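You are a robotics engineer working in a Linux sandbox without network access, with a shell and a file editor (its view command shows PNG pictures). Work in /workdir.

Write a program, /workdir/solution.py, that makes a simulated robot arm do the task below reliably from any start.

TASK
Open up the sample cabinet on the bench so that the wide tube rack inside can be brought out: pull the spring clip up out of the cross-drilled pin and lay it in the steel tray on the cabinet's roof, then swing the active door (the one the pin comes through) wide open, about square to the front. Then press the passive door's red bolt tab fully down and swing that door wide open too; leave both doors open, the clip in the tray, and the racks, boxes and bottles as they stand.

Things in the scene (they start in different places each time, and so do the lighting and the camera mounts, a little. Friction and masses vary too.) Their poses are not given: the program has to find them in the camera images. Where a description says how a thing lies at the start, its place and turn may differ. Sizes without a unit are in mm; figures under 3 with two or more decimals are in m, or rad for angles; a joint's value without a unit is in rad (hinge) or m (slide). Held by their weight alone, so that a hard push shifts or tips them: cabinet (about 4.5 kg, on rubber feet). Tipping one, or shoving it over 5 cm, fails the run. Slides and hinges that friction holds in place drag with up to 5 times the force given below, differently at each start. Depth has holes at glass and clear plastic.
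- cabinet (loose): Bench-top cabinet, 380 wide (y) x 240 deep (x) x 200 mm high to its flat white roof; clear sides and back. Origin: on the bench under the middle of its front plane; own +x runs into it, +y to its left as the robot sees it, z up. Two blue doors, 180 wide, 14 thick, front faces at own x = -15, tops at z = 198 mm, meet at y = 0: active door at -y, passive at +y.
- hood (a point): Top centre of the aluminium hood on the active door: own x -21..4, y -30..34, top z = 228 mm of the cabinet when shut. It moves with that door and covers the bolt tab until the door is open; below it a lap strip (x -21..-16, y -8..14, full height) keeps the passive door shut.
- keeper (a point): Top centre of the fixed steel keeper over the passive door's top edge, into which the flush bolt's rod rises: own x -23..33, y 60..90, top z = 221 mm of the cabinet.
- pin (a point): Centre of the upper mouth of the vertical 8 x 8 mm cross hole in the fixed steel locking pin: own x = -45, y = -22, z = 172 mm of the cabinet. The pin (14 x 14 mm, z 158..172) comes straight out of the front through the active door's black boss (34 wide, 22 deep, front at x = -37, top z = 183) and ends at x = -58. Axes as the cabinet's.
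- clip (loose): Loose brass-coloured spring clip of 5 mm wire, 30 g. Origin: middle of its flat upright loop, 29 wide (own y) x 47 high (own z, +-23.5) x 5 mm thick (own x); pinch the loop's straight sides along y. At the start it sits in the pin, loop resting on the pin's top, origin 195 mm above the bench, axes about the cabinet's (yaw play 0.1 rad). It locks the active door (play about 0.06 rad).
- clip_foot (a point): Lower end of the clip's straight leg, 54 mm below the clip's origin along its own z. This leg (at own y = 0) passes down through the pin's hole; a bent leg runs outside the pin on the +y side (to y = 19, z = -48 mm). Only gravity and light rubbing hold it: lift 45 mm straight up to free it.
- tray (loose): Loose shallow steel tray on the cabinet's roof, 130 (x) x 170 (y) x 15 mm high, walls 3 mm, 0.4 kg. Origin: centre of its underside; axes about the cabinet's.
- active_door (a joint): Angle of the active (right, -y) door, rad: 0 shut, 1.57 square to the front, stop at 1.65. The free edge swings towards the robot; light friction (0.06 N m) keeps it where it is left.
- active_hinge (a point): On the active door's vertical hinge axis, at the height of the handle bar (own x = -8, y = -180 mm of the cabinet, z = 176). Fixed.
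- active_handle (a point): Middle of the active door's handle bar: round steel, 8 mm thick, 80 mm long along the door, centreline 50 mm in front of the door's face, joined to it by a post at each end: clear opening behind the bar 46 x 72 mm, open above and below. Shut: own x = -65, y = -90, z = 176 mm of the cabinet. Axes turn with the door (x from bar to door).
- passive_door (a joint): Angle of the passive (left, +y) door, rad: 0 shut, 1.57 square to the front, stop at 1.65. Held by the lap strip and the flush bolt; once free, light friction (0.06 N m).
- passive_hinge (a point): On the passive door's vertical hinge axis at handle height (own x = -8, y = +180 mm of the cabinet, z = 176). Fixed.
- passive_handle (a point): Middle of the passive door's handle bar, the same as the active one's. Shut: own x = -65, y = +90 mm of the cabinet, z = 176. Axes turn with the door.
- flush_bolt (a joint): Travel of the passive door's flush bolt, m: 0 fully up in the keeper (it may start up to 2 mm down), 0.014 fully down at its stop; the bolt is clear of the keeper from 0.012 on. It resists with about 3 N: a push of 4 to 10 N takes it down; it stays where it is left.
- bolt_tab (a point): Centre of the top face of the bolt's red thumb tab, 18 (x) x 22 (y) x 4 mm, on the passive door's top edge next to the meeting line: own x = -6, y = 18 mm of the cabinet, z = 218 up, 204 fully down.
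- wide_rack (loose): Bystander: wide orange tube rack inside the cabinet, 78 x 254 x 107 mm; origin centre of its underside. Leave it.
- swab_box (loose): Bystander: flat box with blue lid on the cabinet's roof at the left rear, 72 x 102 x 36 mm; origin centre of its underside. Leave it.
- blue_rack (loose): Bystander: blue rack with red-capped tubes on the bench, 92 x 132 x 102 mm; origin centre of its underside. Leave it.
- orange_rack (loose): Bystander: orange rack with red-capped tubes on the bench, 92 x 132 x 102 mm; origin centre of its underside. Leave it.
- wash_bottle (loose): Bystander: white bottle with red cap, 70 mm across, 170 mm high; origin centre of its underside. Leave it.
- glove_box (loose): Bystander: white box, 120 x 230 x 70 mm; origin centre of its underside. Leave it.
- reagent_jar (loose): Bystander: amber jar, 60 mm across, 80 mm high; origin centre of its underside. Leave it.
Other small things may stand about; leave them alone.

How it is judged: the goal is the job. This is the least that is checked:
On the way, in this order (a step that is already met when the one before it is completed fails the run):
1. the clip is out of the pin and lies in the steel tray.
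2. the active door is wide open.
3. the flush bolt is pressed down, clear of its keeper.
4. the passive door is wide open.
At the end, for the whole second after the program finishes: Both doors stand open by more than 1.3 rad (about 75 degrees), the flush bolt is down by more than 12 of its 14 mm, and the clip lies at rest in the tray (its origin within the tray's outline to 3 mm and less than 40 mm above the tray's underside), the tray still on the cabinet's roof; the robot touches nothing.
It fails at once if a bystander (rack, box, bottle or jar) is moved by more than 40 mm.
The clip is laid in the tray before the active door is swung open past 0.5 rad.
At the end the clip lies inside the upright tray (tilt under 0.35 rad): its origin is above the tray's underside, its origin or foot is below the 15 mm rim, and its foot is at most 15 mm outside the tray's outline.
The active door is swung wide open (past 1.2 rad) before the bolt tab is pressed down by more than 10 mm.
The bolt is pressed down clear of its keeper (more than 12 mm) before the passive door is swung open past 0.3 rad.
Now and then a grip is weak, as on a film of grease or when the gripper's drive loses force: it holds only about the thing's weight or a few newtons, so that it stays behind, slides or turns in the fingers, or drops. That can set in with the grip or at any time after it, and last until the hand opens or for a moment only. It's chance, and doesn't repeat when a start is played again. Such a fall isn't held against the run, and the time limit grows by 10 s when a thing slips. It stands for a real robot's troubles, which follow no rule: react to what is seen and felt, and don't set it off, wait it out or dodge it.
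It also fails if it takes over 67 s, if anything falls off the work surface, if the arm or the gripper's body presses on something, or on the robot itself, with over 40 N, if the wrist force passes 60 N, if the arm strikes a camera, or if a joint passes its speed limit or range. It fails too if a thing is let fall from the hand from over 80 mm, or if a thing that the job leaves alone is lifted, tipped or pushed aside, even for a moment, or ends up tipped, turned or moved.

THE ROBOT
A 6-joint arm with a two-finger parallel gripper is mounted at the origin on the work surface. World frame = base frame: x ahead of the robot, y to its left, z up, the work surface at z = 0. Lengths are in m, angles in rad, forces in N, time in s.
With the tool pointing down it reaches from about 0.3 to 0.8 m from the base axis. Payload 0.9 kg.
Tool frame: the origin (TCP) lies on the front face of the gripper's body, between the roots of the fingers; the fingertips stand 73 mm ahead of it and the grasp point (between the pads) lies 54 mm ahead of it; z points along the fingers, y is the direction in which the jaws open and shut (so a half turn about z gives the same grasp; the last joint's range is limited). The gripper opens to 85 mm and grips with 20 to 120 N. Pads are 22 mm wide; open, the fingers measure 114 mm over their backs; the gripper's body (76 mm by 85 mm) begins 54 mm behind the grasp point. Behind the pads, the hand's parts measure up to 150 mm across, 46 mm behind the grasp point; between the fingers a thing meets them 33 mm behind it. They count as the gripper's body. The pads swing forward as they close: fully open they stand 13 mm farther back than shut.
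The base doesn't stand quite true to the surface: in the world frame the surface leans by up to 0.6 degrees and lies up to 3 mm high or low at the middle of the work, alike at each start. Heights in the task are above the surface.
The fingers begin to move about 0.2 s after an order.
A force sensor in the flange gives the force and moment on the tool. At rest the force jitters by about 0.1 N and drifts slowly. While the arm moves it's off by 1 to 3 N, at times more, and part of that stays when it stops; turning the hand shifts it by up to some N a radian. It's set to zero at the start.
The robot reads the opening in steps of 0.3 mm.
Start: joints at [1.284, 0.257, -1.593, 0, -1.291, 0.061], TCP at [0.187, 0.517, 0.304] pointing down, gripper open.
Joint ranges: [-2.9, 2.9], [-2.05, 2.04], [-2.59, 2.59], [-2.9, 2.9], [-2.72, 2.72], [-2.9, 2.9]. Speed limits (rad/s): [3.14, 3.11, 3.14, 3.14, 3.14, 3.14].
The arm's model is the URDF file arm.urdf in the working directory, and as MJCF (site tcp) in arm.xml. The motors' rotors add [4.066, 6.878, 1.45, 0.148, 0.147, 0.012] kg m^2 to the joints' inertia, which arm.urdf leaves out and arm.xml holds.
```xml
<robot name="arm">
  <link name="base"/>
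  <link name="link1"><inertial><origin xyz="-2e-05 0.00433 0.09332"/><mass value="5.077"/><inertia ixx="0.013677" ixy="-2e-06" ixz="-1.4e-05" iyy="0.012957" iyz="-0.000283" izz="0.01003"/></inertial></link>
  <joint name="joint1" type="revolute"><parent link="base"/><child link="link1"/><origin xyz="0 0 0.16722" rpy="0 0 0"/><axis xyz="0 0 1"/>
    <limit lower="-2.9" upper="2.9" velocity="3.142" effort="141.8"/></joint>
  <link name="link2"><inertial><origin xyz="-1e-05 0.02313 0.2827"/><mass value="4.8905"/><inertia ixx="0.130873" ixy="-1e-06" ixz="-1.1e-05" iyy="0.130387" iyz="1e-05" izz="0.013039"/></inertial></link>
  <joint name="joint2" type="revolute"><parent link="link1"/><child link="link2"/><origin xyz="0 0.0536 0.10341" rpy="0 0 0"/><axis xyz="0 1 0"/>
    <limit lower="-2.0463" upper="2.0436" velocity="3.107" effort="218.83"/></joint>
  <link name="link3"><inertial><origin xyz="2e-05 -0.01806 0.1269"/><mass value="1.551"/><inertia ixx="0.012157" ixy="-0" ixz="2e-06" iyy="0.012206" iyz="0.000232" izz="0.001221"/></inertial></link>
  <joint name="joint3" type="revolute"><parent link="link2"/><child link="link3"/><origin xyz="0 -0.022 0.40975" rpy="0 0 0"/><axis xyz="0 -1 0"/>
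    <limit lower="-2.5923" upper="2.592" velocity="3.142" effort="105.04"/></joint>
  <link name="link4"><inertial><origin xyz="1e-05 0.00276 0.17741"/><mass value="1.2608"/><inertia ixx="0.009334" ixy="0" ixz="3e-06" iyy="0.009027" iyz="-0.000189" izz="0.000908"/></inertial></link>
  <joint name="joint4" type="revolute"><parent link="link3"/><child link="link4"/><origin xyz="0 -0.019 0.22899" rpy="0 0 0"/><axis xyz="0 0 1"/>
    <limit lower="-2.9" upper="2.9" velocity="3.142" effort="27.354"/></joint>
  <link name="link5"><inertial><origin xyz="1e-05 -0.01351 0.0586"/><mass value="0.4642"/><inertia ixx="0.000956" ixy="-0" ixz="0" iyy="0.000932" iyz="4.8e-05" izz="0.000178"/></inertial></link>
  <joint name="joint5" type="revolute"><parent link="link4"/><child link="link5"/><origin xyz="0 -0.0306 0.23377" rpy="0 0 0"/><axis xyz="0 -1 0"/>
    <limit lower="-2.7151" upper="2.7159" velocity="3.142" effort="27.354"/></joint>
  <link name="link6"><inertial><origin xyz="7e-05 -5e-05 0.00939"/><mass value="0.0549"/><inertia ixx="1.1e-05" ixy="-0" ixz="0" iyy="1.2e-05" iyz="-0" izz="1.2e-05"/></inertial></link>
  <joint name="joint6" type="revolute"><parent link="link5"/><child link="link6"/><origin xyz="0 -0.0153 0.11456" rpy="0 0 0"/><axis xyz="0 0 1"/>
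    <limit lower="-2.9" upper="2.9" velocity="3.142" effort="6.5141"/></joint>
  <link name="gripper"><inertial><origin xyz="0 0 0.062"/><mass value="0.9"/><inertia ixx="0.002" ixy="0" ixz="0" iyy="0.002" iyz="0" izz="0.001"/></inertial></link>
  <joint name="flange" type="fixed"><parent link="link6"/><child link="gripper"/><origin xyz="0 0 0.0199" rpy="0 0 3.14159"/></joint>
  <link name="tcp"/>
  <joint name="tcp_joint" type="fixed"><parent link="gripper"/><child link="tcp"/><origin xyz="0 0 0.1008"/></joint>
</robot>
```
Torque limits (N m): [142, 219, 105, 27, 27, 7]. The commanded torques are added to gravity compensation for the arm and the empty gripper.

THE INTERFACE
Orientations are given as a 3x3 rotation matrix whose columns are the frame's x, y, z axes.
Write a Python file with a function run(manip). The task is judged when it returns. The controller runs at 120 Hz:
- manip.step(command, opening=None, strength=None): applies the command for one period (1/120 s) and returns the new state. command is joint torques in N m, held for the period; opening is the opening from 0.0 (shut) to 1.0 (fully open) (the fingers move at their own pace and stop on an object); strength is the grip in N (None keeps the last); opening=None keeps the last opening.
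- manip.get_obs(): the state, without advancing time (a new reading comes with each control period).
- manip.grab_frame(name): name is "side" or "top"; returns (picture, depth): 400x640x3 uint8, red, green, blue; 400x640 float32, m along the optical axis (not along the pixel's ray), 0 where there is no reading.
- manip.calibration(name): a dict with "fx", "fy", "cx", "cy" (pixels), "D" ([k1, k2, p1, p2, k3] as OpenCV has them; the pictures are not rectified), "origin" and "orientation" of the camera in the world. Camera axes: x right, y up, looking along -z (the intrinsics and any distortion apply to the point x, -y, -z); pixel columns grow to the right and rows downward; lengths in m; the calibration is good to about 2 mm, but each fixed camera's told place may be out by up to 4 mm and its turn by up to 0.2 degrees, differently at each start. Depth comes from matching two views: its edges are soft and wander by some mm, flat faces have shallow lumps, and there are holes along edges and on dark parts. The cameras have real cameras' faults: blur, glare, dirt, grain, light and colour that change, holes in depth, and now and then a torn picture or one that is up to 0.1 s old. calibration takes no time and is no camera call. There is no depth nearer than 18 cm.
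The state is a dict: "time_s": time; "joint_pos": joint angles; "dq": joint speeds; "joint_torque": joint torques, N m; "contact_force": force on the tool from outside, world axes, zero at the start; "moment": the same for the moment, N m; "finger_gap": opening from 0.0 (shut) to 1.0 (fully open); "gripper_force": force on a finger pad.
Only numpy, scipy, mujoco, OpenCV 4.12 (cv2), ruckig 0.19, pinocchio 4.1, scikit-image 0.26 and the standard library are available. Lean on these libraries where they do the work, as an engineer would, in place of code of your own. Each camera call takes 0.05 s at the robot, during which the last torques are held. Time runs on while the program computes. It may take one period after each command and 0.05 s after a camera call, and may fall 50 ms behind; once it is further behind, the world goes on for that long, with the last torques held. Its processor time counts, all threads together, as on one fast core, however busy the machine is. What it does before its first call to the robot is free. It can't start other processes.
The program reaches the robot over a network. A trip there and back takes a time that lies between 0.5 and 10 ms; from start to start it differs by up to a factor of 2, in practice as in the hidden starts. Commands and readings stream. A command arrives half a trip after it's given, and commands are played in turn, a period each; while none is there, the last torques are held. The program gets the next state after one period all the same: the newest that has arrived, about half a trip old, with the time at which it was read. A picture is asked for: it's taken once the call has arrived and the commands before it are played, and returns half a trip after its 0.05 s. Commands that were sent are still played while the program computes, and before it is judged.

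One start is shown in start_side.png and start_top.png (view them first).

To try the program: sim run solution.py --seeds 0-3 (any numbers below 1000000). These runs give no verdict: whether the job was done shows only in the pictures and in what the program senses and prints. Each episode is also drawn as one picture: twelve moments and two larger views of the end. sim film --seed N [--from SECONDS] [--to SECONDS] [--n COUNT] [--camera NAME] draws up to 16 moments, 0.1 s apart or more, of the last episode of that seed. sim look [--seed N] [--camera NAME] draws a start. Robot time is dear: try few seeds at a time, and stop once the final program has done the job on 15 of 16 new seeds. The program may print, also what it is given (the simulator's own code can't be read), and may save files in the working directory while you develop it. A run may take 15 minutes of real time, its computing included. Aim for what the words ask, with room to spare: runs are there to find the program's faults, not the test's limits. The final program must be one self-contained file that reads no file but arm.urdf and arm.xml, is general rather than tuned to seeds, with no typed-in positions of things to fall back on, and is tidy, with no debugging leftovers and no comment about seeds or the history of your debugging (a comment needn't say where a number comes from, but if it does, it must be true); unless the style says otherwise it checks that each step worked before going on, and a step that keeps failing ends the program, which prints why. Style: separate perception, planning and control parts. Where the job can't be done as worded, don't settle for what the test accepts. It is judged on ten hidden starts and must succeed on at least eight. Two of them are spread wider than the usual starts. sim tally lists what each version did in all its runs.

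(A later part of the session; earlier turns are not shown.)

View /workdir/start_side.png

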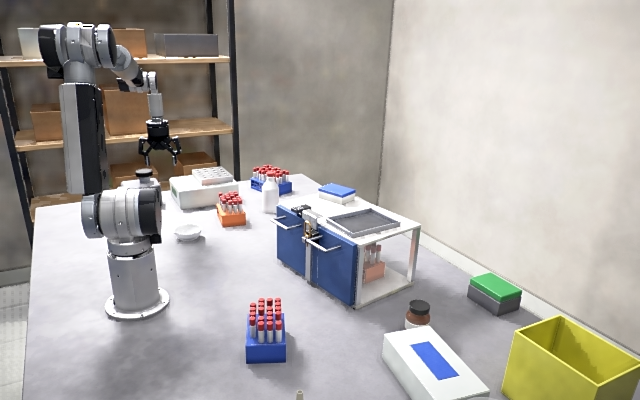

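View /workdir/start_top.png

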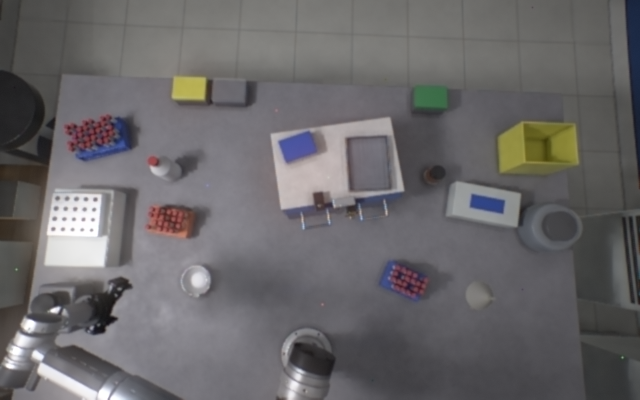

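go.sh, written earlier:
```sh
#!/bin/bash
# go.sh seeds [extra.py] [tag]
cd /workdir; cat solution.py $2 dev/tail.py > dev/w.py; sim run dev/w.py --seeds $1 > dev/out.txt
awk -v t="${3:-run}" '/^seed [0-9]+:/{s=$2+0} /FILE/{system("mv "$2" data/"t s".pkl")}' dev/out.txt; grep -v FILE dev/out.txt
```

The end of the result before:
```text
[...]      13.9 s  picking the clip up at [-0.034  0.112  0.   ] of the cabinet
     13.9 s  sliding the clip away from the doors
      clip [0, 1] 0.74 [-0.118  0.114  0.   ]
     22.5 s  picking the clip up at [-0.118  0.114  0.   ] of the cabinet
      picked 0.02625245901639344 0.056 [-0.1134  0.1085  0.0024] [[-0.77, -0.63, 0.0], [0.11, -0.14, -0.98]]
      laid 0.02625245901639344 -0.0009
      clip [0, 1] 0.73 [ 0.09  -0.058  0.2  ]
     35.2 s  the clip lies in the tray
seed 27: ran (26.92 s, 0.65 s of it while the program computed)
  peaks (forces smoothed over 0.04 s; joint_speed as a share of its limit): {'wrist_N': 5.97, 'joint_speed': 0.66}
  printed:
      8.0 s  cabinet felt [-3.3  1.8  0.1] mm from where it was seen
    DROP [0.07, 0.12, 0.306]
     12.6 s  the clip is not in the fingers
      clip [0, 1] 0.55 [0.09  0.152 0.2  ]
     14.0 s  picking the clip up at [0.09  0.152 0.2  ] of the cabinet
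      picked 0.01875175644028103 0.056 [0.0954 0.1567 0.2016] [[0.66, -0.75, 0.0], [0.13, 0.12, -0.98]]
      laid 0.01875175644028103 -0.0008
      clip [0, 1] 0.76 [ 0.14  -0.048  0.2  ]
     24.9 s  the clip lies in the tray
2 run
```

```bash
cd /workdir; PYTHONPATH=dev python - <<'E'
from ed import Ed
with Ed() as rep:
    rep('(0.0, -0.45, -0.9, -1.35)','(0.0, -0.4, -0.8, -1.2)')
    rep('downward(ASIDE, 0.5)','downward(ASIDE, -0.3)')
    rep('HANDLE_LEAN = 0.35      # keeps the knuckles off the keeper and the hood\n','')
    a=rep.s.index('def handle_grasp');b=rep.s.index('def laying_poses')
    rep(rep.s[a:b],'''def handle_grasp(door, angle, lean):
    """Hand pose with the pads on either side of a door's bar, leaning away from the door."""
    bar = pose([HANDLE_X, door.side * HANDLE_Y, HANDLE_Z], y=-lean)
    return door.swing(angle) @ bar @ downward([0, 0, -0.012], door.side * np.pi / 2)


def door_swings(door, angle):
    """Series of hand poses that open a door from an angle. The lean keeps the knuckles off the
    keeper; the later series straighten the hand on the way, which needs less reach."""
    for first_lean, last_lean in ((0.35, 0.35), (0.35, 0.15), (0.25, 0.0)):
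        yield [handle_grasp(door, *stage) for stage in np.linspace([angle, first_lean], [DOOR_OPEN, last_lean], 17)]


''')
    rep('''        grasp, *arc = (handle_grasp(self.cabinet, door, a) for a in np.linspace(angle, DOOR_OPEN, 17))
''','''        for swing in door_swings(door, angle):
            grasp, *arc = self.cabinet @ swing
            if arm.model.reaches(arm.target, [grasp, *arc[3::4], backed_off(arc[-1], run_in)]):
                break
        else:
            raise StepFailed(f"the {door.name} door's swing is out of reach")
''')
    rep('abs(joints[2]) < 0.7','abs(joints[2]) < 0.6')
    rep('''            arm.move(pose(-0.005 * heading) @ arm.goal)
''','''            arm.move(pose(-0.005 * heading) @ arm.goal)
        arm.rest()
''')
    rep('''TAB_UP[2] + travel))
''','''TAB_UP[2] + travel))
        arm.rest()
''')
    rep('''        if abs(travel - BOLT_TRAVEL - 0.001) > 0.002:''','''        if not BOLT_TRAVEL - 0.001 < travel < BOLT_TRAVEL + 0.003:''')
    rep('# Planning\n',"# Planning (hand poses for the job are in the cabinet's frame)\n")
    rep.s=''.join(l for l in rep.s.splitlines(True) if '#DBG' not in l)
E
sed -i 's/ASIDE,.5/ASIDE,-.3/;s/    def hold(s,t):pass/    def hold(s,t):pass\n    def rest(s):pass/' dev/mc.py; python dev/mc.py
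cat > dev/slipdoor.py <<'E'

# test harness only: cut each door's first swing short to exercise the regrasp
_sw=Job.swing_door;_seen=set()
def _s(j,door,angle):
    global DOOR_OPEN
    if door not in _seen:
        _seen.add(door);DOOR_OPEN=np.random.default_rng(int(j.cameras[0].frame[0,3]*1e7)+door.side).uniform(.1,1.3);print('CUT AT',DOOR_OPEN)
    try:_sw(j,door,angle)
    finally:DOOR_OPEN=1.55
Job.swing_door=_s
E
dev/go.sh 30-32 dev/slipdoor.py sd | grep -v drawn
```

```text
[ 0.63 -0.25  0.29] 9.9 the active door's swing is out of reach
[ 0.66  0.23 -0.39] 17.1 the passive door's swing is out of reach
[ 0.67 -0.18  0.38] 2.3 the tray is out of reach
[ 0.66 -0.23  0.26] 2.4 the tray is out of reach
[ 0.67 -0.21  0.23] 2.5 the tray is out of reach
[ 0.63 -0.21  0.33] 2.3 the tray is out of reach
[ 0.42 -0.25 -0.39 21.19  0.71  1.91  1.48] [ 0.68  0.25  0.4  27.79  0.9   2.53  2.84]
seed 30: ran (46.63 s, 0.67 s of it while the program computed)
  peaks (forces smoothed over 0.04 s; joint_speed as a share of its limit): {'wrist_N': 19.31, 'joint_speed': 0.73}
  printed:
      8.1 s  cabinet felt [4.6 0.2 2.8] mm from where it was seen
     15.8 s  the clip lies in the tray
    CUT AT 1.1175919600959545
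     23.3 s  the active door stands at 1.12 rad
     30.3 s  the active door stands at 1.54 rad
     33.8 s  the bolt is at its stop, the fingertips 14.7 mm down
    CUT AT 0.8088434704070818
     39.1 s  the passive door stands at 0.78 rad
     44.6 s  the passive door stands at 1.50 rad
     44.6 s  done: both doors open, bolt down, clip in the tray
seed 31: ran (49.34 s, 0.57 s of it while the program computed)
  peaks (forces smoothed over 0.04 s; joint_speed as a share of its limit): {'wrist_N': 19.09, 'joint_speed': 0.68}
  printed:
      7.7 s  cabinet felt [-5.  -1.1  5.1] mm from where it was seen
     15.9 s  the clip lies in the tray
    CUT AT 0.5742333748264953
     23.1 s  the active door stands at 0.60 rad
     31.1 s  the active door stands at 1.52 rad
     34.8 s  the bolt is at its stop, the fingertips 14.6 mm down
    CUT AT 0.12913929415339548
     40.2 s  the passive door stands at 0.14 rad
     47.4 s  the passive door stands at 1.52 rad
     47.4 s  done: both doors open, bolt down, clip in the tray
seed 32: ran (47.47 s, 0.53 s of it while the program computed)
  peaks (forces smoothed over 0.04 s; joint_speed as a share of its limit): {'wrist_N': 20.01, 'joint_speed': 0.68}
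  printed:
      8.6 s  cabinet felt [ 3.3 -6.2 -2. ] mm from where it was seen
     16.3 s  the clip lies in the tray
    CUT AT 1.1857315078836161
     23.6 s  the active door stands at 1.20 rad
     30.3 s  the active door stands at 1.54 rad
     33.9 s  the bolt is at its stop, the fingertips 14.7 mm down
    CUT AT 0.16226681659803877
     38.8 s  the passive door stands at 0.16 rad
     45.6 s  the passive door stands at 1.48 rad
     45.6 s  done: both doors open, bolt down, clip in the tray
3 run
```

```bash
cd /workdir; PYTHONPATH=dev python - <<'E'
from ed import Ed
with Ed() as rep:
    rep('''            self.clip_set_down = False
            try:''','''            set_down_before, self.clip_set_down = self.clip_set_down, False
            try:''')
    rep('''            if clip is None and self.clip_set_down:
                return self.report("the clip was held until it was set down in the tray, but is not in sight")''','''            if clip is None and set_down_before and not self.clip_set_down:
                return self.report("the clip is not in sight, but it was set down in the tray and the pin is empty")''')
    rep("until it is seen in the tray.","into the tray.")
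    rep('picking the clip up at','the clip has fallen to')
    rep('''    top, left = np''','''    top, left = np''')
    rep('''    effect = np.vstack([effect * weight[:, None], np.diag([1, 1, 0.1, 2])])''','''    effect = np.vstack([effect * weight[:, None], np.diag([1, 1, 0.1, 2])])  # weak pull to the given pose''')
E
cat solution.py; awk 'length>120' solution.py
```

```bash
cd /workdir; sim run solution.py --seeds 1000-1007 | tee dev/f1.txt
```

```text
"""Open the sample cabinet: clip into the tray, active door, flush bolt, passive door.

Parts: perception (pictures to poses), planning (poses to joint paths), control (joint paths
to torques) and the job, which runs the steps and checks each. Units are m, rad, N and s.
Poses are 4x4 matrices. A hand pose is the tool frame moved out to the shut fingertips.
"""
from dataclasses import dataclass
from itertools import product

import cv2
import mujoco
import numpy as np
import ruckig
from scipy import ndimage
from scipy.interpolate import CubicSpline
from scipy.optimize import least_squares
from scipy.spatial.transform import Rotation

cv2.setNumThreads(1)


class StepFailed(Exception):
    """A step cannot be completed; the message says why."""


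# ---------------------------------------------------------------------------------------------
# Shapes of things (places on the cabinet are in its own frame)
# ---------------------------------------------------------------------------------------------

CABINET_DEPTH, CABINET_WIDTH, ROOF_Z = 0.240, 0.380, 0.200
DOOR_FACE_X, DOOR_TOP = -0.015, 0.198
HINGE_X, HINGE_Y = -0.008, 0.180
HANDLE_X, HANDLE_Y, HANDLE_Z, HANDLE_THICKNESS = -0.065, 0.090, 0.176, 0.008
KEEPER_FRONT, KEEPER_Y, KEEPER_TOP = -0.023, (0.060, 0.090), 0.221
TAB_UP, BOLT_TRAVEL = np.array([-0.006, 0.018, 0.218]), 0.014
CLIP_IN_PIN = np.array([-0.045, -0.022, 0.195])
CLIP_WIDTH, CLIP_LOOP, CLIP_LEG, CLIP_WIRE = 0.029, 0.047, 0.054, 0.005
TRAY_SIZE, TRAY_RIM, TRAY_WALL = np.array([0.130, 0.170]), 0.015, 0.003
ROOF = ((0, CABINET_DEPTH), (-CABINET_WIDTH / 2, CABINET_WIDTH / 2), ROOF_Z)
BENCH = ((-0.55, 0.35), (-0.48, 0.48), 0.0)

FINGER_LENGTH, FULL_OPENING, PAD_WIDTH = 0.073, 0.085, 0.022
FINGERTIP_THICKNESS = 0.0118  # measured by touch, 8 mm behind the tip


def pose(position=(0, 0, 0), **turns):
    """Pose at a position, turned about its own axes in the order given, e.g. z=0.1, y=0.2."""
    result = np.eye(4)
    result[:3, 3] = position
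    if turns:
        result[:3, :3] = Rotation.from_euler("".join(turns).upper(), list(turns.values())).as_matrix()
    return result


def apply(frame, points):
    """Points given in a frame, expressed in that frame's parent."""
    return np.asarray(points) @ frame[:3, :3].T + frame[:3, 3]


def within(frame, points):
    """Points given in a frame's parent, expressed in that frame."""
    return (np.asarray(points) - frame[:3, 3]) @ frame[:3, :3]


@dataclass(frozen=True)
class Door:
    name: str
    side: int  # sign of the hinge's y

    def swing(self, angle):
        """The motion, in the cabinet's frame, that takes the shut door to an angle."""
        hinge = np.array([HINGE_X, self.side * HINGE_Y, 0])
        return pose(hinge, z=-self.side * angle) @ pose(-hinge)


ACTIVE, PASSIVE = Door("active", -1), Door("passive", 1)


# ---------------------------------------------------------------------------------------------
# Perception
# ---------------------------------------------------------------------------------------------

class Camera:
    def __init__(self, manip, name):
        self.manip, self.name = manip, name
        told = manip.calibration(name)
        self.matrix = np.array([[told["fx"], 0, told["cx"]], [0, told["fy"], told["cy"]], [0, 0, 1]])
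        self.distortion = np.asarray(told["D"], float)
        self.frame = pose(told["origin"])
        self.frame[:3, :3] = np.asarray(told["orientation"]) * [1, -1, -1]
        pixels = np.dstack(np.meshgrid(np.arange(640.0), np.arange(400.0)))
        flat = cv2.undistortPoints(pixels.reshape(-1, 1, 2), self.matrix, self.distortion)
        self.rays = np.dstack([flat.reshape(pixels.shape), np.ones(pixels.shape[:2])]) @ self.frame[:3, :3].T

    def project(self, points):
        """Pixel columns and rows of world points."""
        local = within(self.frame, points)
        x, y = local[..., 0] / local[..., 2], local[..., 1] / local[..., 2]
        k1, k2, p1, p2, k3 = self.distortion
        r2 = x * x + y * y
        scale = 1 + r2 * (k1 + r2 * (k2 + r2 * k3)) + 2 * (p1 * y + p2 * x)
        (fx, _, cx), (_, fy, cy) = self.matrix[:2]
        return np.float32(fx * (x * scale + p2 * r2) + cx), np.float32(fy * (y * scale + p1 * r2) + cy)

    def view(self):
        """Three frames merged, which drops a torn one and lessens grain and holes."""
        (a, b, c), depths = zip(*(self.manip.grab_frame(self.name) for _ in range(3)))
        colour = np.maximum(np.minimum(a, b), np.minimum(np.maximum(a, b), c))
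        readings = np.count_nonzero(depths, axis=0)
        depth = np.where(readings >= 2, np.sum(depths, axis=0) / np.maximum(readings, 1), np.nan)
        return View(self, np.float32(colour), np.float32(depth))


@dataclass
class View:
    camera: Camera
    colour: np.ndarray
    depth: np.ndarray

    def points(self):
        """World point of each pixel, NaN where there is no depth."""
        return self.camera.frame[:3, 3] + self.camera.rays * self.depth[..., None]

    def warmth(self):
        """Red against blue at each pixel: high on brass, low on the doors."""
        red, blue = self.colour[..., 0], self.colour[..., 2]
        return (red - blue) / (red + blue + 40)

    def sample(self, image, points):
        """Values of an image of this view at a 2-D array of world points."""
        return cv2.remap(np.float32(image), *self.camera.project(points), cv2.INTER_LINEAR,
                         borderMode=cv2.BORDER_REPLICATE)


def level_grid(x_range, y_range, z, cell):
    x, y = np.meshgrid(np.arange(*x_range, cell), np.arange(*y_range, cell), indexing="ij")
    return np.dstack([x, y, np.full_like(x, z)])


def find_cabinet(top):
    """Cabinet pose: the roof-sized patch at roof height in depth, refined on colour edges."""
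    points = top.points()
    level = np.uint8(abs(points[..., 2] - ROOF_Z - 0.015) < 0.035)
    level = cv2.morphologyEx(level, cv2.MORPH_CLOSE, np.ones((3, 3)))
    level = cv2.morphologyEx(np.uint8(ndimage.binary_fill_holes(level)), cv2.MORPH_OPEN,
                             cv2.getStructuringElement(cv2.MORPH_ELLIPSE, (25, 25)))
    count, labels = cv2.connectedComponents(level)
    for label in range(1, count):
        patch = points[(labels == label) & (points[..., 2] > ROOF_Z - 0.02)]
        if len(patch) < 1000:
            continue
        corners = cv2.boxPoints(cv2.minAreaRect(np.float32(patch[:, :2])))
        short, long = sorted(np.diff(corners[:3], axis=0), key=np.linalg.norm)
        size = np.linalg.norm([short, long], axis=1)
        if np.all(abs(size - [CABINET_DEPTH - DOOR_FACE_X, CABINET_WIDTH]) < 0.04):
            centre = corners.mean(axis=0)
            inward = short / size[0] * np.sign(short @ centre)
            origin = centre - inward * (CABINET_DEPTH + DOOR_FACE_X) / 2
            cabinet = pose([*origin, np.percentile(patch[:, 2], 30) - ROOF_Z],
                           z=np.arctan2(inward[1], inward[0]))
            for search in (0.014, 0.007):
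                cabinet = fit_roof_edges(top, cabinet, search)
            return cabinet
    raise StepFailed("the cabinet is not in sight")


def fit_roof_edges(view, cabinet, search, may_turn=True):
    """Shift and turn the cabinet so that its outline lies where the white of the roof ends."""
    half = CABINET_WIDTH / 2
    corners = np.array([[0, -half, ROOF_Z], [CABINET_DEPTH, -half, ROOF_Z],
                        [CABINET_DEPTH, half, ROOF_Z], [0, half, ROOF_Z]])
    spots = np.vstack([np.linspace(a, b, 44)[2:-2] for a, b in zip(corners, np.roll(corners, -1, axis=0))])
    outward = np.repeat([[0, -1, 0], [1, 0, 0], [0, 1, 0], [-1, 0, 0]], len(spots) // 4, axis=0)
    steps = np.arange(-search - 0.006, search + 0.006, 0.0005)
    red = view.sample(view.colour[..., 0], apply(cabinet, spots[:, None] + outward[:, None] * steps[:, None]))
    fall = -ndimage.gaussian_filter1d(red, 4, axis=1, order=1) * (abs(steps) < search)
    found = steps[fall.argmax(axis=1)]
    effect = np.c_[outward[:, :2], may_turn * np.cross(spots, outward)[:, 2], np.ones(len(spots))]
    weight = np.clip(fall.max(axis=1) - 0.3, 0, 1)  # washed-out edges have no say
    effect = np.vstack([effect * weight[:, None], np.diag([1, 1, 0.1, 2])])  # weak pull to the given pose
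    found = np.r_[found * weight, np.zeros(4)]
    x, y, turn, _bloom = least_squares(lambda change: effect @ change - found, np.zeros(4),
                                       loss="cauchy", f_scale=search / 8).x
    return cabinet @ pose([x, y, 0], z=turn)


def align_side_view(side, cabinet):
    """The cabinet's pose as the side camera has it, given the pose as the top camera has it."""
    roof = apply(cabinet, level_grid((0.02, CABINET_DEPTH - 0.02), (-0.17, 0.17), ROOF_Z, 0.01))
    rise = np.nanpercentile(side.sample(side.points()[..., 2], roof) - roof[..., 2], 30)
    aligned = pose([0, 0, np.nan_to_num(rise)]) @ cabinet
    for search in (0.024, 0.012):
        aligned = fit_roof_edges(side, aligned, search, may_turn=False)
    return aligned


def find_tray(top, cabinet):
    """Tray pose in the cabinet's frame: its rim is a ridge in depth and an edge in colour."""
    cell, reach = 0.003, 0.111
    grid = level_grid((-0.06, CABINET_DEPTH + 0.06), (-0.25, 0.25), ROOF_Z + TRAY_RIM / 2, cell)
    world = apply(cabinet, grid)
    height = np.nan_to_num(top.sample(top.points()[..., 2] - cabinet[2, 3] - ROOF_Z, world))
    free = ndimage.binary_erosion(abs(height) < TRAY_RIM, iterations=3)
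    height = np.clip(height, -0.003, 0.010)
    ridge = ndimage.gaussian_filter(height, 1) - ndimage.gaussian_filter(height, 3)
    edge = ndimage.gaussian_gradient_magnitude(top.sample(top.colour.mean(axis=2), world), 1)
    evidence = np.float32(sum(np.clip((cue - cue[free].mean()) / cue[free].std(), -3, 3) * free
                              for cue in (ridge, edge)))
    patch = level_grid((-reach, reach + cell / 2), (-reach, reach + cell / 2), 0, cell)
    best, tray = 0.0, None
    for turn in np.arange(0, np.pi, 0.05):
        outside = (abs(within(pose(z=turn), patch)[..., :2]) - (TRAY_SIZE - TRAY_WALL) / 2).max(axis=2)
        rim = np.float32(np.exp(-0.5 * (outside / cell) ** 2))
        _, score, _, (column, row) = cv2.minMaxLoc(cv2.matchTemplate(evidence, rim / rim.sum(), cv2.TM_CCORR))
        if score > best:
            middle = len(patch) // 2
            best, tray = score, pose([*grid[row + middle, column + middle, :2], ROOF_Z], z=turn)
    if best < 0.8:
        raise StepFailed("the tray is not in sight on the cabinet's roof")
    return tray


def measure_door(top, cabinet, door):
    """Door angle: the one at which depth and colour show the most of the door's top edge."""
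    edge = np.linspace([HINGE_X, door.side * 0.12, DOOR_TOP], [HINGE_X, door.side * 0.035, DOOR_TOP], 30)
    angles = np.arange(0, 1.7, 0.02)
    edges = np.array([apply(cabinet @ door.swing(angle), edge) for angle in angles])
    heights, warmth = top.sample(top.points()[..., 2] - cabinet[2, 3], edges), top.sample(top.warmth(), edges)
    level = np.nan_to_num(np.exp(-((heights - DOOR_TOP) / 0.015) ** 2))
    blue = np.clip((np.median(warmth) - warmth) / 0.2, 0, 1)
    support = (level + blue).mean(axis=1)
    if support.max() < 0.3:
        raise StepFailed(f"the {door.name} door is not in sight")
    return angles[support.argmax()]


def fine_detail(image):
    """An image of values within +-0.5 less its local median: thin things stay, plain edges go."""
    return image - (np.float32(cv2.medianBlur(np.uint8(np.clip(image * 255 + 128.5, 0, 255)), 25)) - 128) / 255


def clip_outline(turn, face, size, cell):
    """Blurred zero-mean, unit-norm picture of the lying clip, its loop in the middle."""
    x, y = (CLIP_LOOP - CLIP_WIRE) / 2, (CLIP_WIDTH - CLIP_WIRE) / 2
    wire = np.array([[CLIP_LEG, 0], [x, 0], [x, -y / 2], [0.7 * x, -y], [-0.7 * x, -y], [-x, -y / 2], [-x, y / 2],
                     [-0.7 * x, y], [0.7 * x, y], [0.030, 0.009], [0.048, 0.019]]) * [1, face]
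    cells = wire @ pose(z=turn)[:2, :2].T / cell + size // 2
    picture = cv2.polylines(np.zeros((size, size), np.uint8), [np.int32(cells[:, ::-1] * 16)],
                            False, 255, 1, cv2.LINE_AA, 4)
    picture = cv2.GaussianBlur(np.float32(picture), None, 0.004 / cell)
    return (picture - picture.mean()) / np.linalg.norm(picture - picture.mean())


def new_brass(before, now, cabinet):
    """A function of points in the cabinet's frame: how much brass has appeared there in a view.
    The arm and the clip's place in the pin are blanked."""
    gained = np.minimum(fine_detail(now.warmth() - before.warmth()), fine_detail(now.warmth()).clip(0))
    heights = np.nan_to_num(np.fmax(before.points()[..., 2], now.points()[..., 2]) - cabinet[2, 3])
    gained[ndimage.maximum_filter(heights > ROOF_Z + 0.06, 21)] = 0
    ends = apply(cabinet, CLIP_IN_PIN + [[0, 0, CLIP_LOOP / 2], [0, 0, -CLIP_LEG]])
    cv2.line(gained, *np.int32(now.camera.project(ends)).T.tolist(), 0, 13)
    layers = np.dstack([gained, heights])

    def at(points):
        brass, height = np.moveaxis(now.sample(layers, apply(cabinet, points)), -1, 0)
        return brass * (height < points[..., 2] + 0.08)
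    return at


def find_lying_clip(sightings, surfaces):
    """The clip on level surfaces (x range, y range, z), from each camera's new_brass: a pose in the
    cabinet's frame, on the surface under the loop and with x towards the foot. None if nowhere."""
    cell, size, play = 0.002, 65, 20
    span = size + 2 * play
    outlines = [(turn, clip_outline(turn, face, size, cell))
                for turn, face in product(np.arange(0, 2 * np.pi, 0.12), (1, -1))]
    grids = [level_grid(*surface, cell) for surface in surfaces]
    maps = [np.array([sighting(grid + [0, 0, CLIP_WIRE]) for sighting in sightings]) for grid in grids]
    for cameras in ([0, 1], [0], [1]):
        best, clip = 0.0, None
        for grid, each in zip(grids, maps):
            brass = each[cameras].sum(axis=0)
            blobs = cv2.GaussianBlur(brass, None, 0.012 / cell, borderType=cv2.BORDER_CONSTANT)
            top, left = np.unravel_index(blobs.argmax(), blobs.shape)
            window = np.pad(brass, span // 2)[top:top + span, left:left + span]
            for turn, outline in outlines:
                _, match, _, (column, row) = cv2.minMaxLoc(cv2.matchTemplate(window, outline, cv2.TM_CCORR))
                likeness = match / (np.linalg.norm(window[row:row + size, column:column + size]) + 0.3)
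                if likeness > best:
                    best = likeness
                    clip = pose(grid[top, left] + [(row - play) * cell, (column - play) * cell, 0], z=turn)
        if best > 0.47:
            return clip
    return None


def lies_in_tray(clip, tray):
    """Whether the clip's loop is within the tray's walls and its foot no further out than the rim."""
    places = within(tray, apply(clip, [[0, 0, 0], [CLIP_LEG, 0, 0]]))
    loop_inside, foot_inside = ([*TRAY_SIZE / 2, TRAY_RIM] - abs(places)).min(axis=1)
< truncated lines 301-534 >
...t = joints
        error = joints - self.state["joint_pos"]
        self.integral = np.clip(self.integral * (1 - PERIOD) + 4 * PERIOD * error, -0.001, 0.001)
        wanted = (accelerations + BANDWIDTH ** 2 * (error + self.integral)
                  + 1.4 * BANDWIDTH * (speeds - self.state["dq"]))
        friction = 0.9 * DRY_FRICTION * np.tanh((speeds + 10 * error) / 0.008) + VISCOUS_FRICTION * speeds
        self._send(self.model.torque(self.state["joint_pos"], speeds, wanted) + friction)

    def hold(self, seconds):
        for _ in range(round(seconds / PERIOD)):
            self._servo(self.target)

    def rest(self):
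        """Leave the arm to gravity compensation and friction, which is safe while not stepping."""
        self.hold(0.05)
        self._send(np.zeros(6))

    def run(self, knots, speed=0.6, stop=None):
        """Run through joint positions. Returns False, halting where it is, if stop() comes true."""
        trajectory = Trajectory(self.model, knots, speed)
        for time in np.arange(0, trajectory.duration + PERIOD, PERIOD):
            self._servo(*trajectory.at(time))
            if stop and stop():
                self.target = np.array(self.state["joint_pos"])
                return False
        return True

    def follow(self, poses, speed=0.6, stop=None):
        knots = [self.target]
        for hand in poses:
            knots.append(self.model.joints(hand, knots[-1]))
        return self.run(knots, speed, stop)

    def move(self, hand, speed=0.6, stop=None):
        return self.follow(line(self.goal, hand), speed, stop)

    def force_over(self, limit, against=None):
        """Stop test: the force has changed from now by over a limit (against a direction, if given)."""
        zero = self.force
        if against is None:
            return lambda: np.linalg.norm(self.force - zero) > limit
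        return lambda: (zero - self.force) @ against > limit

    def touch(self, direction, reach, force=4.5, speed=0.022):
        """Creep along a direction until something resists; returns whether it did."""
        self.hold(0.12)
        return not self.move(pose(direction * reach) @ self.goal, speed, self.force_over(force, direction))

    def set_gap(self, gap):
        self.opening = gap / FULL_OPENING

    def grip(self, gap):
        """Order a gap, wait until the fingers are there or stand still, and return their gap."""
        self.set_gap(gap)
        gaps = []
        while abs(self.gap - gap) > 0.002 and len(gaps) < 180:
            self._servo(self.target)
            gaps.append(self.gap)
            if len(gaps) > 42 and np.ptp(gaps[-12:]) < 0.0004:
                break
        return self.gap

    def skim_shut(self):
        """Close slowly, backing off as the pads swing forward so that the tips keep their height."""
        start, gap = self.target, self.gap
        end = self.model.joints(backed_off(self.goal, pad_retreat(gap)), start)
        for order in np.arange(gap, 0, -0.06 * PERIOD):
            self.set_gap(order)
            self._servo(end + (start - end) * pad_retreat(self.gap) / max(pad_retreat(gap), 1e-4))


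# ---------------------------------------------------------------------------------------------
# The job
# ---------------------------------------------------------------------------------------------

ATTEMPTS, CLIP_ATTEMPTS = 4, 6
CLIP_GAP, HANDLE_GAP = 0.048, 0.030  # openings on approach
EMPTY_GAP = 0.002                    # fingers that close further hold nothing


class Job:
    def __init__(self, manip):
        self.cameras = [Camera(manip, "top"), Camera(manip, "side")]
        self.arm = Arm(manip, Model())
        self.first_views = None
        self.seen_cabinet = None  # as the top camera has it
        self.side_cabinet = None  # as the side camera has it
        self.cabinet = None       # as the arm has felt it
        self.tray = None          # in the cabinet's frame
        self.clip_set_down = False

    def run(self):
        self.attempt("find the cabinet and the tray", self.survey)
        self.attempt("feel for the keeper", self.feel_cabinet)
        self.stow_clip()
        self.open_door(ACTIVE)
        self.attempt("press the bolt down", self.press_bolt)
        self.check_all(self.open_door(PASSIVE))

    def report(self, message):
        print(f"{self.arm.state['time_s']:5.1f} s  {message}")

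    def attempt(self, name, step):
        for _ in range(ATTEMPTS):
            try:
                return step()
            except StepFailed as failure:
                self.report(failure)
        raise StepFailed(f"could not {name} in {ATTEMPTS} attempts")

    def travel(self, hand):
        """Rise to the travel height, cross, and come down to a pose."""
        arm, level = self.arm, self.cabinet[2, 3] + TRAVEL_Z
        if arm.goal[2, 3] < level - 0.002:
            arm.move(raised(arm.goal, level - arm.goal[2, 3]))
        arm.move(raised(hand, max(0, level - hand[2, 3])), speed=0.9)
        if hand[2, 3] < level:
            self.approach(hand, speed=0.25)

    def approach(self, hand, speed=0.15):
        if not self.arm.move(hand, speed, self.arm.force_over(14)):
            raise StepFailed("the hand met something on its way in")

    def let_go(self, gap, distance):
        self.arm.grip(gap)
        self.arm.move(backed_off(self.arm.goal, distance), speed=0.3)

    def look(self):
        self.travel(downward(ASIDE, -0.3))
        self.arm.rest()
        return [camera.view() for camera in self.cameras]

    # Finding the cabinet

    def survey(self):
        self.arm.rest()
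        self.first_views = [camera.view() for camera in self.cameras]
        self.seen_cabinet = find_cabinet(self.first_views[0])
        self.side_cabinet = align_side_view(self.first_views[1], self.seen_cabinet)
        self.tray = find_tray(self.first_views[0], self.seen_cabinet)

    def feel_cabinet(self):
        """Take the camera's error out of the pose by touching the keeper's top, front and side."""
        arm, standoff = self.arm, 0.018
        y, z = np.mean(KEEPER_Y), KEEPER_TOP - 0.008
        probes = np.array([[[0, y, KEEPER_TOP], DOWN],
                           [[KEEPER_FRONT - PAD_WIDTH / 2, y, z], [1, 0, 0]],
                           [[HINGE_X, KEEPER_Y[1] + FINGERTIP_THICKNESS, z], [0, -1, 0]]])
        self.cabinet = self.seen_cabinet
        arm.set_gap(0)
        self.travel(raised(self.cabinet @ downward(probes[0, 0]), standoff))
        for spot, direction in probes:
            start, heading = spot - standoff * direction, self.cabinet[:3, :3] @ direction
            corner = np.where(direction, start, within(self.cabinet, arm.goal[:3, 3]))
            self.approach(self.cabinet @ downward(corner))
            self.approach(self.cabinet @ downward(start))
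            if not arm.touch(heading, 2 * standoff):
                raise StepFailed("the keeper is not where the camera saw it")
            self.cabinet = self.cabinet @ pose((within(self.cabinet, arm.hand[:3, 3]) - spot) * abs(direction))
            arm.move(pose(-0.005 * heading) @ arm.goal)
        arm.rest()
        error = within(self.seen_cabinet, self.cabinet[:3, 3])
        self.report(f"cabinet felt {np.round(error * 1000, 1)} mm from where it was seen")

    # The clip

    def locate_clip(self, views, *surfaces):
        sightings = list(map(new_brass, self.first_views, views, (self.seen_cabinet, self.side_cabinet)))
        return find_lying_clip(sightings, surfaces)

    def stow_clip(self):
        """Bring the clip from the pin, or from wherever it has fallen, into the tray."""
        clip = views = None
        for _ in range(CLIP_ATTEMPTS):
            set_down_before, self.clip_set_down = self.clip_set_down, False
            try:
                if clip is None:
                    self.draw_clip()
                else:
                    self.retrieve_clip(clip, views[0])
            except StepFailed as failure:
                self.report(failure)
            views = self.look()
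            clip = self.locate_clip(views, ROOF, BENCH)
            if clip is not None and lies_in_tray(clip, self.tray):
                return self.report("the clip lies in the tray")
            if clip is None and set_down_before and not self.clip_set_down:
                return self.report("the clip is not in sight, but it was set down in the tray and the pin is empty")
        raise StepFailed(f"could not get the clip into the tray in {CLIP_ATTEMPTS} attempts")

    def require_clip(self):
        if self.arm.gap < EMPTY_GAP:
            raise StepFailed("the clip is not in the fingers")

    def draw_clip(self):
        arm, grasp = self.arm, self.cabinet @ downward(CLIP_IN_PIN - [0, 0, CLIP_BITE])
        for hand in laying_poses(self.tray):
            place = self.cabinet @ hand
            if arm.model.reaches(arm.target, [raised(grasp, CLIP_LIFT), raised(place, SET_DOWN), place]):
                break
        else:
            raise StepFailed("the tray is out of reach")
        arm.set_gap(CLIP_GAP)
        self.travel(raised(grasp, TRAVEL_Z - CLIP_IN_PIN[2] + CLIP_BITE))
        arm.grip(CLIP_GAP)
        self.approach(grasp)
        arm.grip(0)
        self.require_clip()
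        if not arm.move(raised(grasp, CLIP_LIFT), 0.2, arm.force_over(20)):
            arm.move(grasp, 0.05, arm.force_over(30))
            arm.grip(CLIP_GAP)
            raise StepFailed("the clip jams in the pin")
        self.set_clip_down(place)

    def retrieve_clip(self, clip, top):
        arm, run_in = self.arm, 0.07 if clip[2, 3] > 0 else 0.2
        self.report(f"the clip has fallen to {np.round(clip[:3, 3], 3)} of the cabinet")
        obstacles = obstacle_points(within(self.seen_cabinet, top.points()).reshape(-1, 3), self.tray)
        for hand, gap in lying_grasps(clip, obstacles):
            grasp = self.cabinet @ hand
            middle = apply(clip, [(CLIP_LEG - CLIP_LOOP / 2) / 2, 0, -TRAY_WALL])
            place = self.cabinet @ pose(self.tray[:3, 3] - middle) @ hand
            if arm.model.reaches(arm.target, [backed_off(grasp, run_in), grasp, place]):
                break
        else:
            return self.slide_clip_out(clip)
        arm.set_gap(gap)
        self.travel(backed_off(grasp, run_in))
        try:
            self.approach(raised(backed_off(grasp, -pad_retreat(gap)), 0.012))
            arm.touch(DOWN, 0.022)
            arm.move(raised(arm.goal, 0.001))
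            arm.skim_shut()
            arm.grip(0)
            arm.move(raised(arm.goal, 0.008))
        finally:
            arm.move(backed_off(grasp, run_in), speed=0.3)
        self.require_clip()
        arm.move(raised(arm.goal, place[2, 3] + 0.1 - arm.goal[2, 3]))
        arm.move(raised(place, 0.1))
        self.set_clip_down(place)

    def slide_clip_out(self, clip):
        arm, run_in = self.arm, 0.14
        for stroke in sliding_strokes(clip):
            start, end = self.cabinet @ stroke
            outside = raised(end, run_in)
            if arm.model.reaches(arm.target, [outside, start, end]):
                break
        else:
            raise StepFailed("the clip lies where the hand cannot get at it")
        self.report("sliding the clip away from the doors")
        arm.set_gap(0)
        self.travel(outside)
        try:
            self.approach(raised(start, 0.012))
            arm.touch(DOWN, 0.022)
            arm.move(raised(end, arm.goal[2, 3] - start[2, 3] - 0.0008), 0.08, arm.force_over(25))
        finally:
            arm.move(outside, speed=0.3)

    def set_clip_down(self, place):
        arm = self.arm
        self.require_clip()
        arm.move(raised(place, SET_DOWN))
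        self.require_clip()
        arm.touch(DOWN, SET_DOWN + 0.001, speed=0.06)
        self.clip_set_down = arm.gap > EMPTY_GAP
        arm.grip(min(FULL_OPENING, arm.gap + 0.02))
        arm.move(raised(arm.goal, SET_DOWN))

    # The doors and the bolt

    def open_door(self, door):
        """Swing a door until it is seen wide open; returns the views that show it."""
        angle = 0.0
        for _ in range(ATTEMPTS):
            try:
                self.swing_door(door, angle)
            except StepFailed as failure:
                self.report(failure)
            views = self.look()
            angle = measure_door(views[0], self.seen_cabinet, door)
            self.report(f"the {door.name} door stands at {angle:.2f} rad")
            if angle > WIDE_OPEN:
                return views
            if door is PASSIVE and angle < 0.05:
                self.attempt("press the bolt down", self.press_bolt)
        raise StepFailed(f"could not open the {door.name} door in {ATTEMPTS} attempts")

    def swing_door(self, door, angle):
        arm, run_in = self.arm, 0.11
        for swing in door_swings(door, angle):
            grasp, *arc = self.cabinet @ swing
            if arm.model.reaches(arm.target, [grasp, *arc[3::4], backed_off(arc[-1], run_in)]):
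                break
        else:
            raise StepFailed(f"the {door.name} door's swing is out of reach")
        arm.set_gap(HANDLE_GAP)
        self.travel(backed_off(grasp, run_in))
        arm.grip(HANDLE_GAP)
        try:
            self.approach(grasp)
            blocked = arm.force_over(28)
            if not EMPTY_GAP < arm.grip(0) < 2 * HANDLE_THICKNESS:
                raise StepFailed(f"the fingers missed the {door.name} door's handle")
            if not arm.follow(arc, 0.09, lambda: blocked() or arm.gap < EMPTY_GAP):
                raise StepFailed(f"the {door.name} door " + ("is blocked" if blocked() else "slipped from the fingers"))
        finally:
            self.let_go(HANDLE_GAP, run_in)

    def press_bolt(self):
        arm = self.arm
        arm.set_gap(0)
        self.travel(raised(self.cabinet @ downward(TAB_UP), 0.006))
        arm.touch(DOWN, BOLT_TRAVEL + 0.010, force=20)
        travel = TAB_UP[2] - within(self.cabinet, arm.hand[:3, 3])[2]
        arm.move(raised(arm.goal, TRAVEL_Z - TAB_UP[2] + travel))
        arm.rest()
        if not BOLT_TRAVEL - 0.001 < travel < BOLT_TRAVEL + 0.003:
            raise StepFailed(f"the fingertips stopped {travel * 1000:.1f} mm down, not at the bolt's stop")
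        self.report(f"the bolt is at its stop, the fingertips {travel * 1000:.1f} mm down")

    def check_all(self, views):
        if measure_door(views[0], self.seen_cabinet, ACTIVE) <= WIDE_OPEN:
            raise StepFailed("the active door no longer stands wide open")
        around_tray = self.tray[:2, 3:] + np.array([-1, 1]) * TRAY_SIZE.max() / 2
        clip = self.locate_clip(views, (*around_tray, ROOF_Z))
        if clip is None or not lies_in_tray(clip, self.tray):
            raise StepFailed("the clip is no longer seen in the tray")
        self.report("done: both doors open, bolt down, clip in the tray")


def run(manip):
    job = Job(manip)
    try:
        job.run()
    except StepFailed as failure:
        job.report(f"stopped: {failure}")
    job.arm.rest()
```

```text
seed 1000: ran (36.18 s, 0.37 s of it while the program computed)
  peaks (forces smoothed over 0.04 s; joint_speed as a share of its limit): {'wrist_N': 19.49, 'joint_speed': 0.65}
  printed:
      8.0 s  cabinet felt [-2.4 -2.   2. ] mm from where it was seen
     16.1 s  the clip lies in the tray
     24.3 s  the active door stands at 1.52 rad
     28.1 s  the bolt is at its stop, the fingertips 14.6 mm down
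     34.5 s  the passive door stands at 1.50 rad
     34.5 s  done: both doors open, bolt down, clip in the tray
seed 1001: ran (37.0 s, 0.38 s of it while the program computed)
  peaks (forces smoothed over 0.04 s; joint_speed as a share of its limit): {'wrist_N': 26.18, 'joint_speed': 0.73}
  printed:
      8.0 s  cabinet felt [0.9 3.1 1.3] mm from where it was seen
     16.4 s  the clip lies in the tray
     25.0 s  the active door stands at 1.52 rad
     28.8 s  the bolt is at its stop, the fingertips 14.7 mm down
     35.3 s  the passive door stands at 1.52 rad
     35.3 s  done: both doors open, bolt down, clip in the tray
seed 1002: ran (36.28 s, 0.38 s of it while the program computed)
  peaks (forces smoothed over 0.04 s; joint_speed as a share of its limit): {'wrist_N': 20.28, 'joint_speed': 0.67}
  printed:
      8.2 s  cabinet felt [-0.9  2.7 -4.6] mm from where it was seen
     16.3 s  the clip lies in the tray
     24.6 s  the active door stands at 1.54 rad
     28.3 s  the bolt is at its stop, the fingertips 14.6 mm down
     34.5 s  the passive door stands at 1.52 rad
     34.5 s  done: both doors open, bolt down, clip in the tray
seed 1003: ran (35.98 s, 0.42 s of it while the program computed)
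  peaks (forces smoothed over 0.04 s; joint_speed as a share of its limit): {'wrist_N': 20.5, 'joint_speed': 0.71}
  printed:
      8.2 s  cabinet felt [-1.1 -1.7 -1.5] mm from where it was seen
     16.3 s  the clip lies in the tray
     24.3 s  the active door stands at 1.56 rad
     27.9 s  the bolt is at its stop, the fingertips 14.7 mm down
     34.2 s  the passive door stands at 1.52 rad
     34.2 s  done: both doors open, bolt down, clip in the tray
seed 1004: ran (36.02 s, 0.4 s of it while the program computed)
  peaks (forces smoothed over 0.04 s; joint_speed as a share of its limit): {'wrist_N': 19.46, 'joint_speed': 0.65}
  printed:
      8.1 s  cabinet felt [4.  5.6 0.2] mm from where it was seen
     16.0 s  the clip lies in the tray
     24.2 s  the active door stands at 1.52 rad
     27.9 s  the bolt is at its stop, the fingertips 14.6 mm down
     34.3 s  the passive door stands at 1.50 rad
     34.3 s  done: both doors open, bolt down, clip in the tray
seed 1005: ran (36.75 s, 0.36 s of it while the program computed)
  peaks (forces smoothed over 0.04 s; joint_speed as a share of its limit): {'wrist_N': 19.06, 'joint_speed': 0.7}
  printed:
      8.1 s  cabinet felt [4.  2.3 2.5] mm from where it was seen
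     16.4 s  the clip lies in the tray
     24.9 s  the active door stands at 1.54 rad
     28.6 s  the bolt is at its stop, the fingertips 15.0 mm down
     35.0 s  the passive door stands at 1.52 rad
     35.0 s  done: both doors open, bolt down, clip in the tray
seed 1006: ran (35.61 s, 0.35 s of it while the program computed)
  peaks (forces smoothed over 0.04 s; joint_speed as a share of its limit): {'wrist_N': 19.48, 'joint_speed': 0.66}
  printed:
      8.3 s  cabinet felt [ 2.6  0.2 -2.7] mm from where it was seen
     16.1 s  the clip lies in the tray
     24.1 s  the active door stands at 1.54 rad
     27.7 s  the bolt is at its stop, the fingertips 14.7 mm down
     33.9 s  the passive door stands at 1.50 rad
     33.9 s  done: both doors open, bolt down, clip in the tray
seed 1007: ran (35.12 s, 0.38 s of it while the program computed)
  peaks (forces smoothed over 0.04 s; joint_speed as a share of its limit): {'wrist_N': 19.98, 'joint_speed': 0.66}
  printed:
      8.1 s  cabinet felt [ 3.9  1.7 -0.2] mm from where it was seen
     15.8 s  the clip lies in the tray
     23.7 s  the active door stands at 1.58 rad
     27.2 s  the bolt is at its stop, the fingertips 14.6 mm down
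     33.4 s  the passive door stands at 1.50 rad
     33.4 s  done: both doors open, bolt down, clip in the tray
seed 1000 drawn, picture: /workdir/pics/film_52_1000.png
seed 1001 drawn, picture: /workdir/pics/film_52_1001.png
seed 1002 drawn, picture: /workdir/pics/film_52_1002.png
seed 1003 drawn, picture: /workdir/pics/film_52_1003.png
seed 1004 drawn, picture: /workdir/pics/film_52_1004.png
seed 1005 drawn, picture: /workdir/pics/film_52_1005.png
seed 1006 drawn, picture: /workdir/pics/film_52_1006.png
seed 1007 drawn, picture: /workdir/pics/film_52_1007.png
8 run
```

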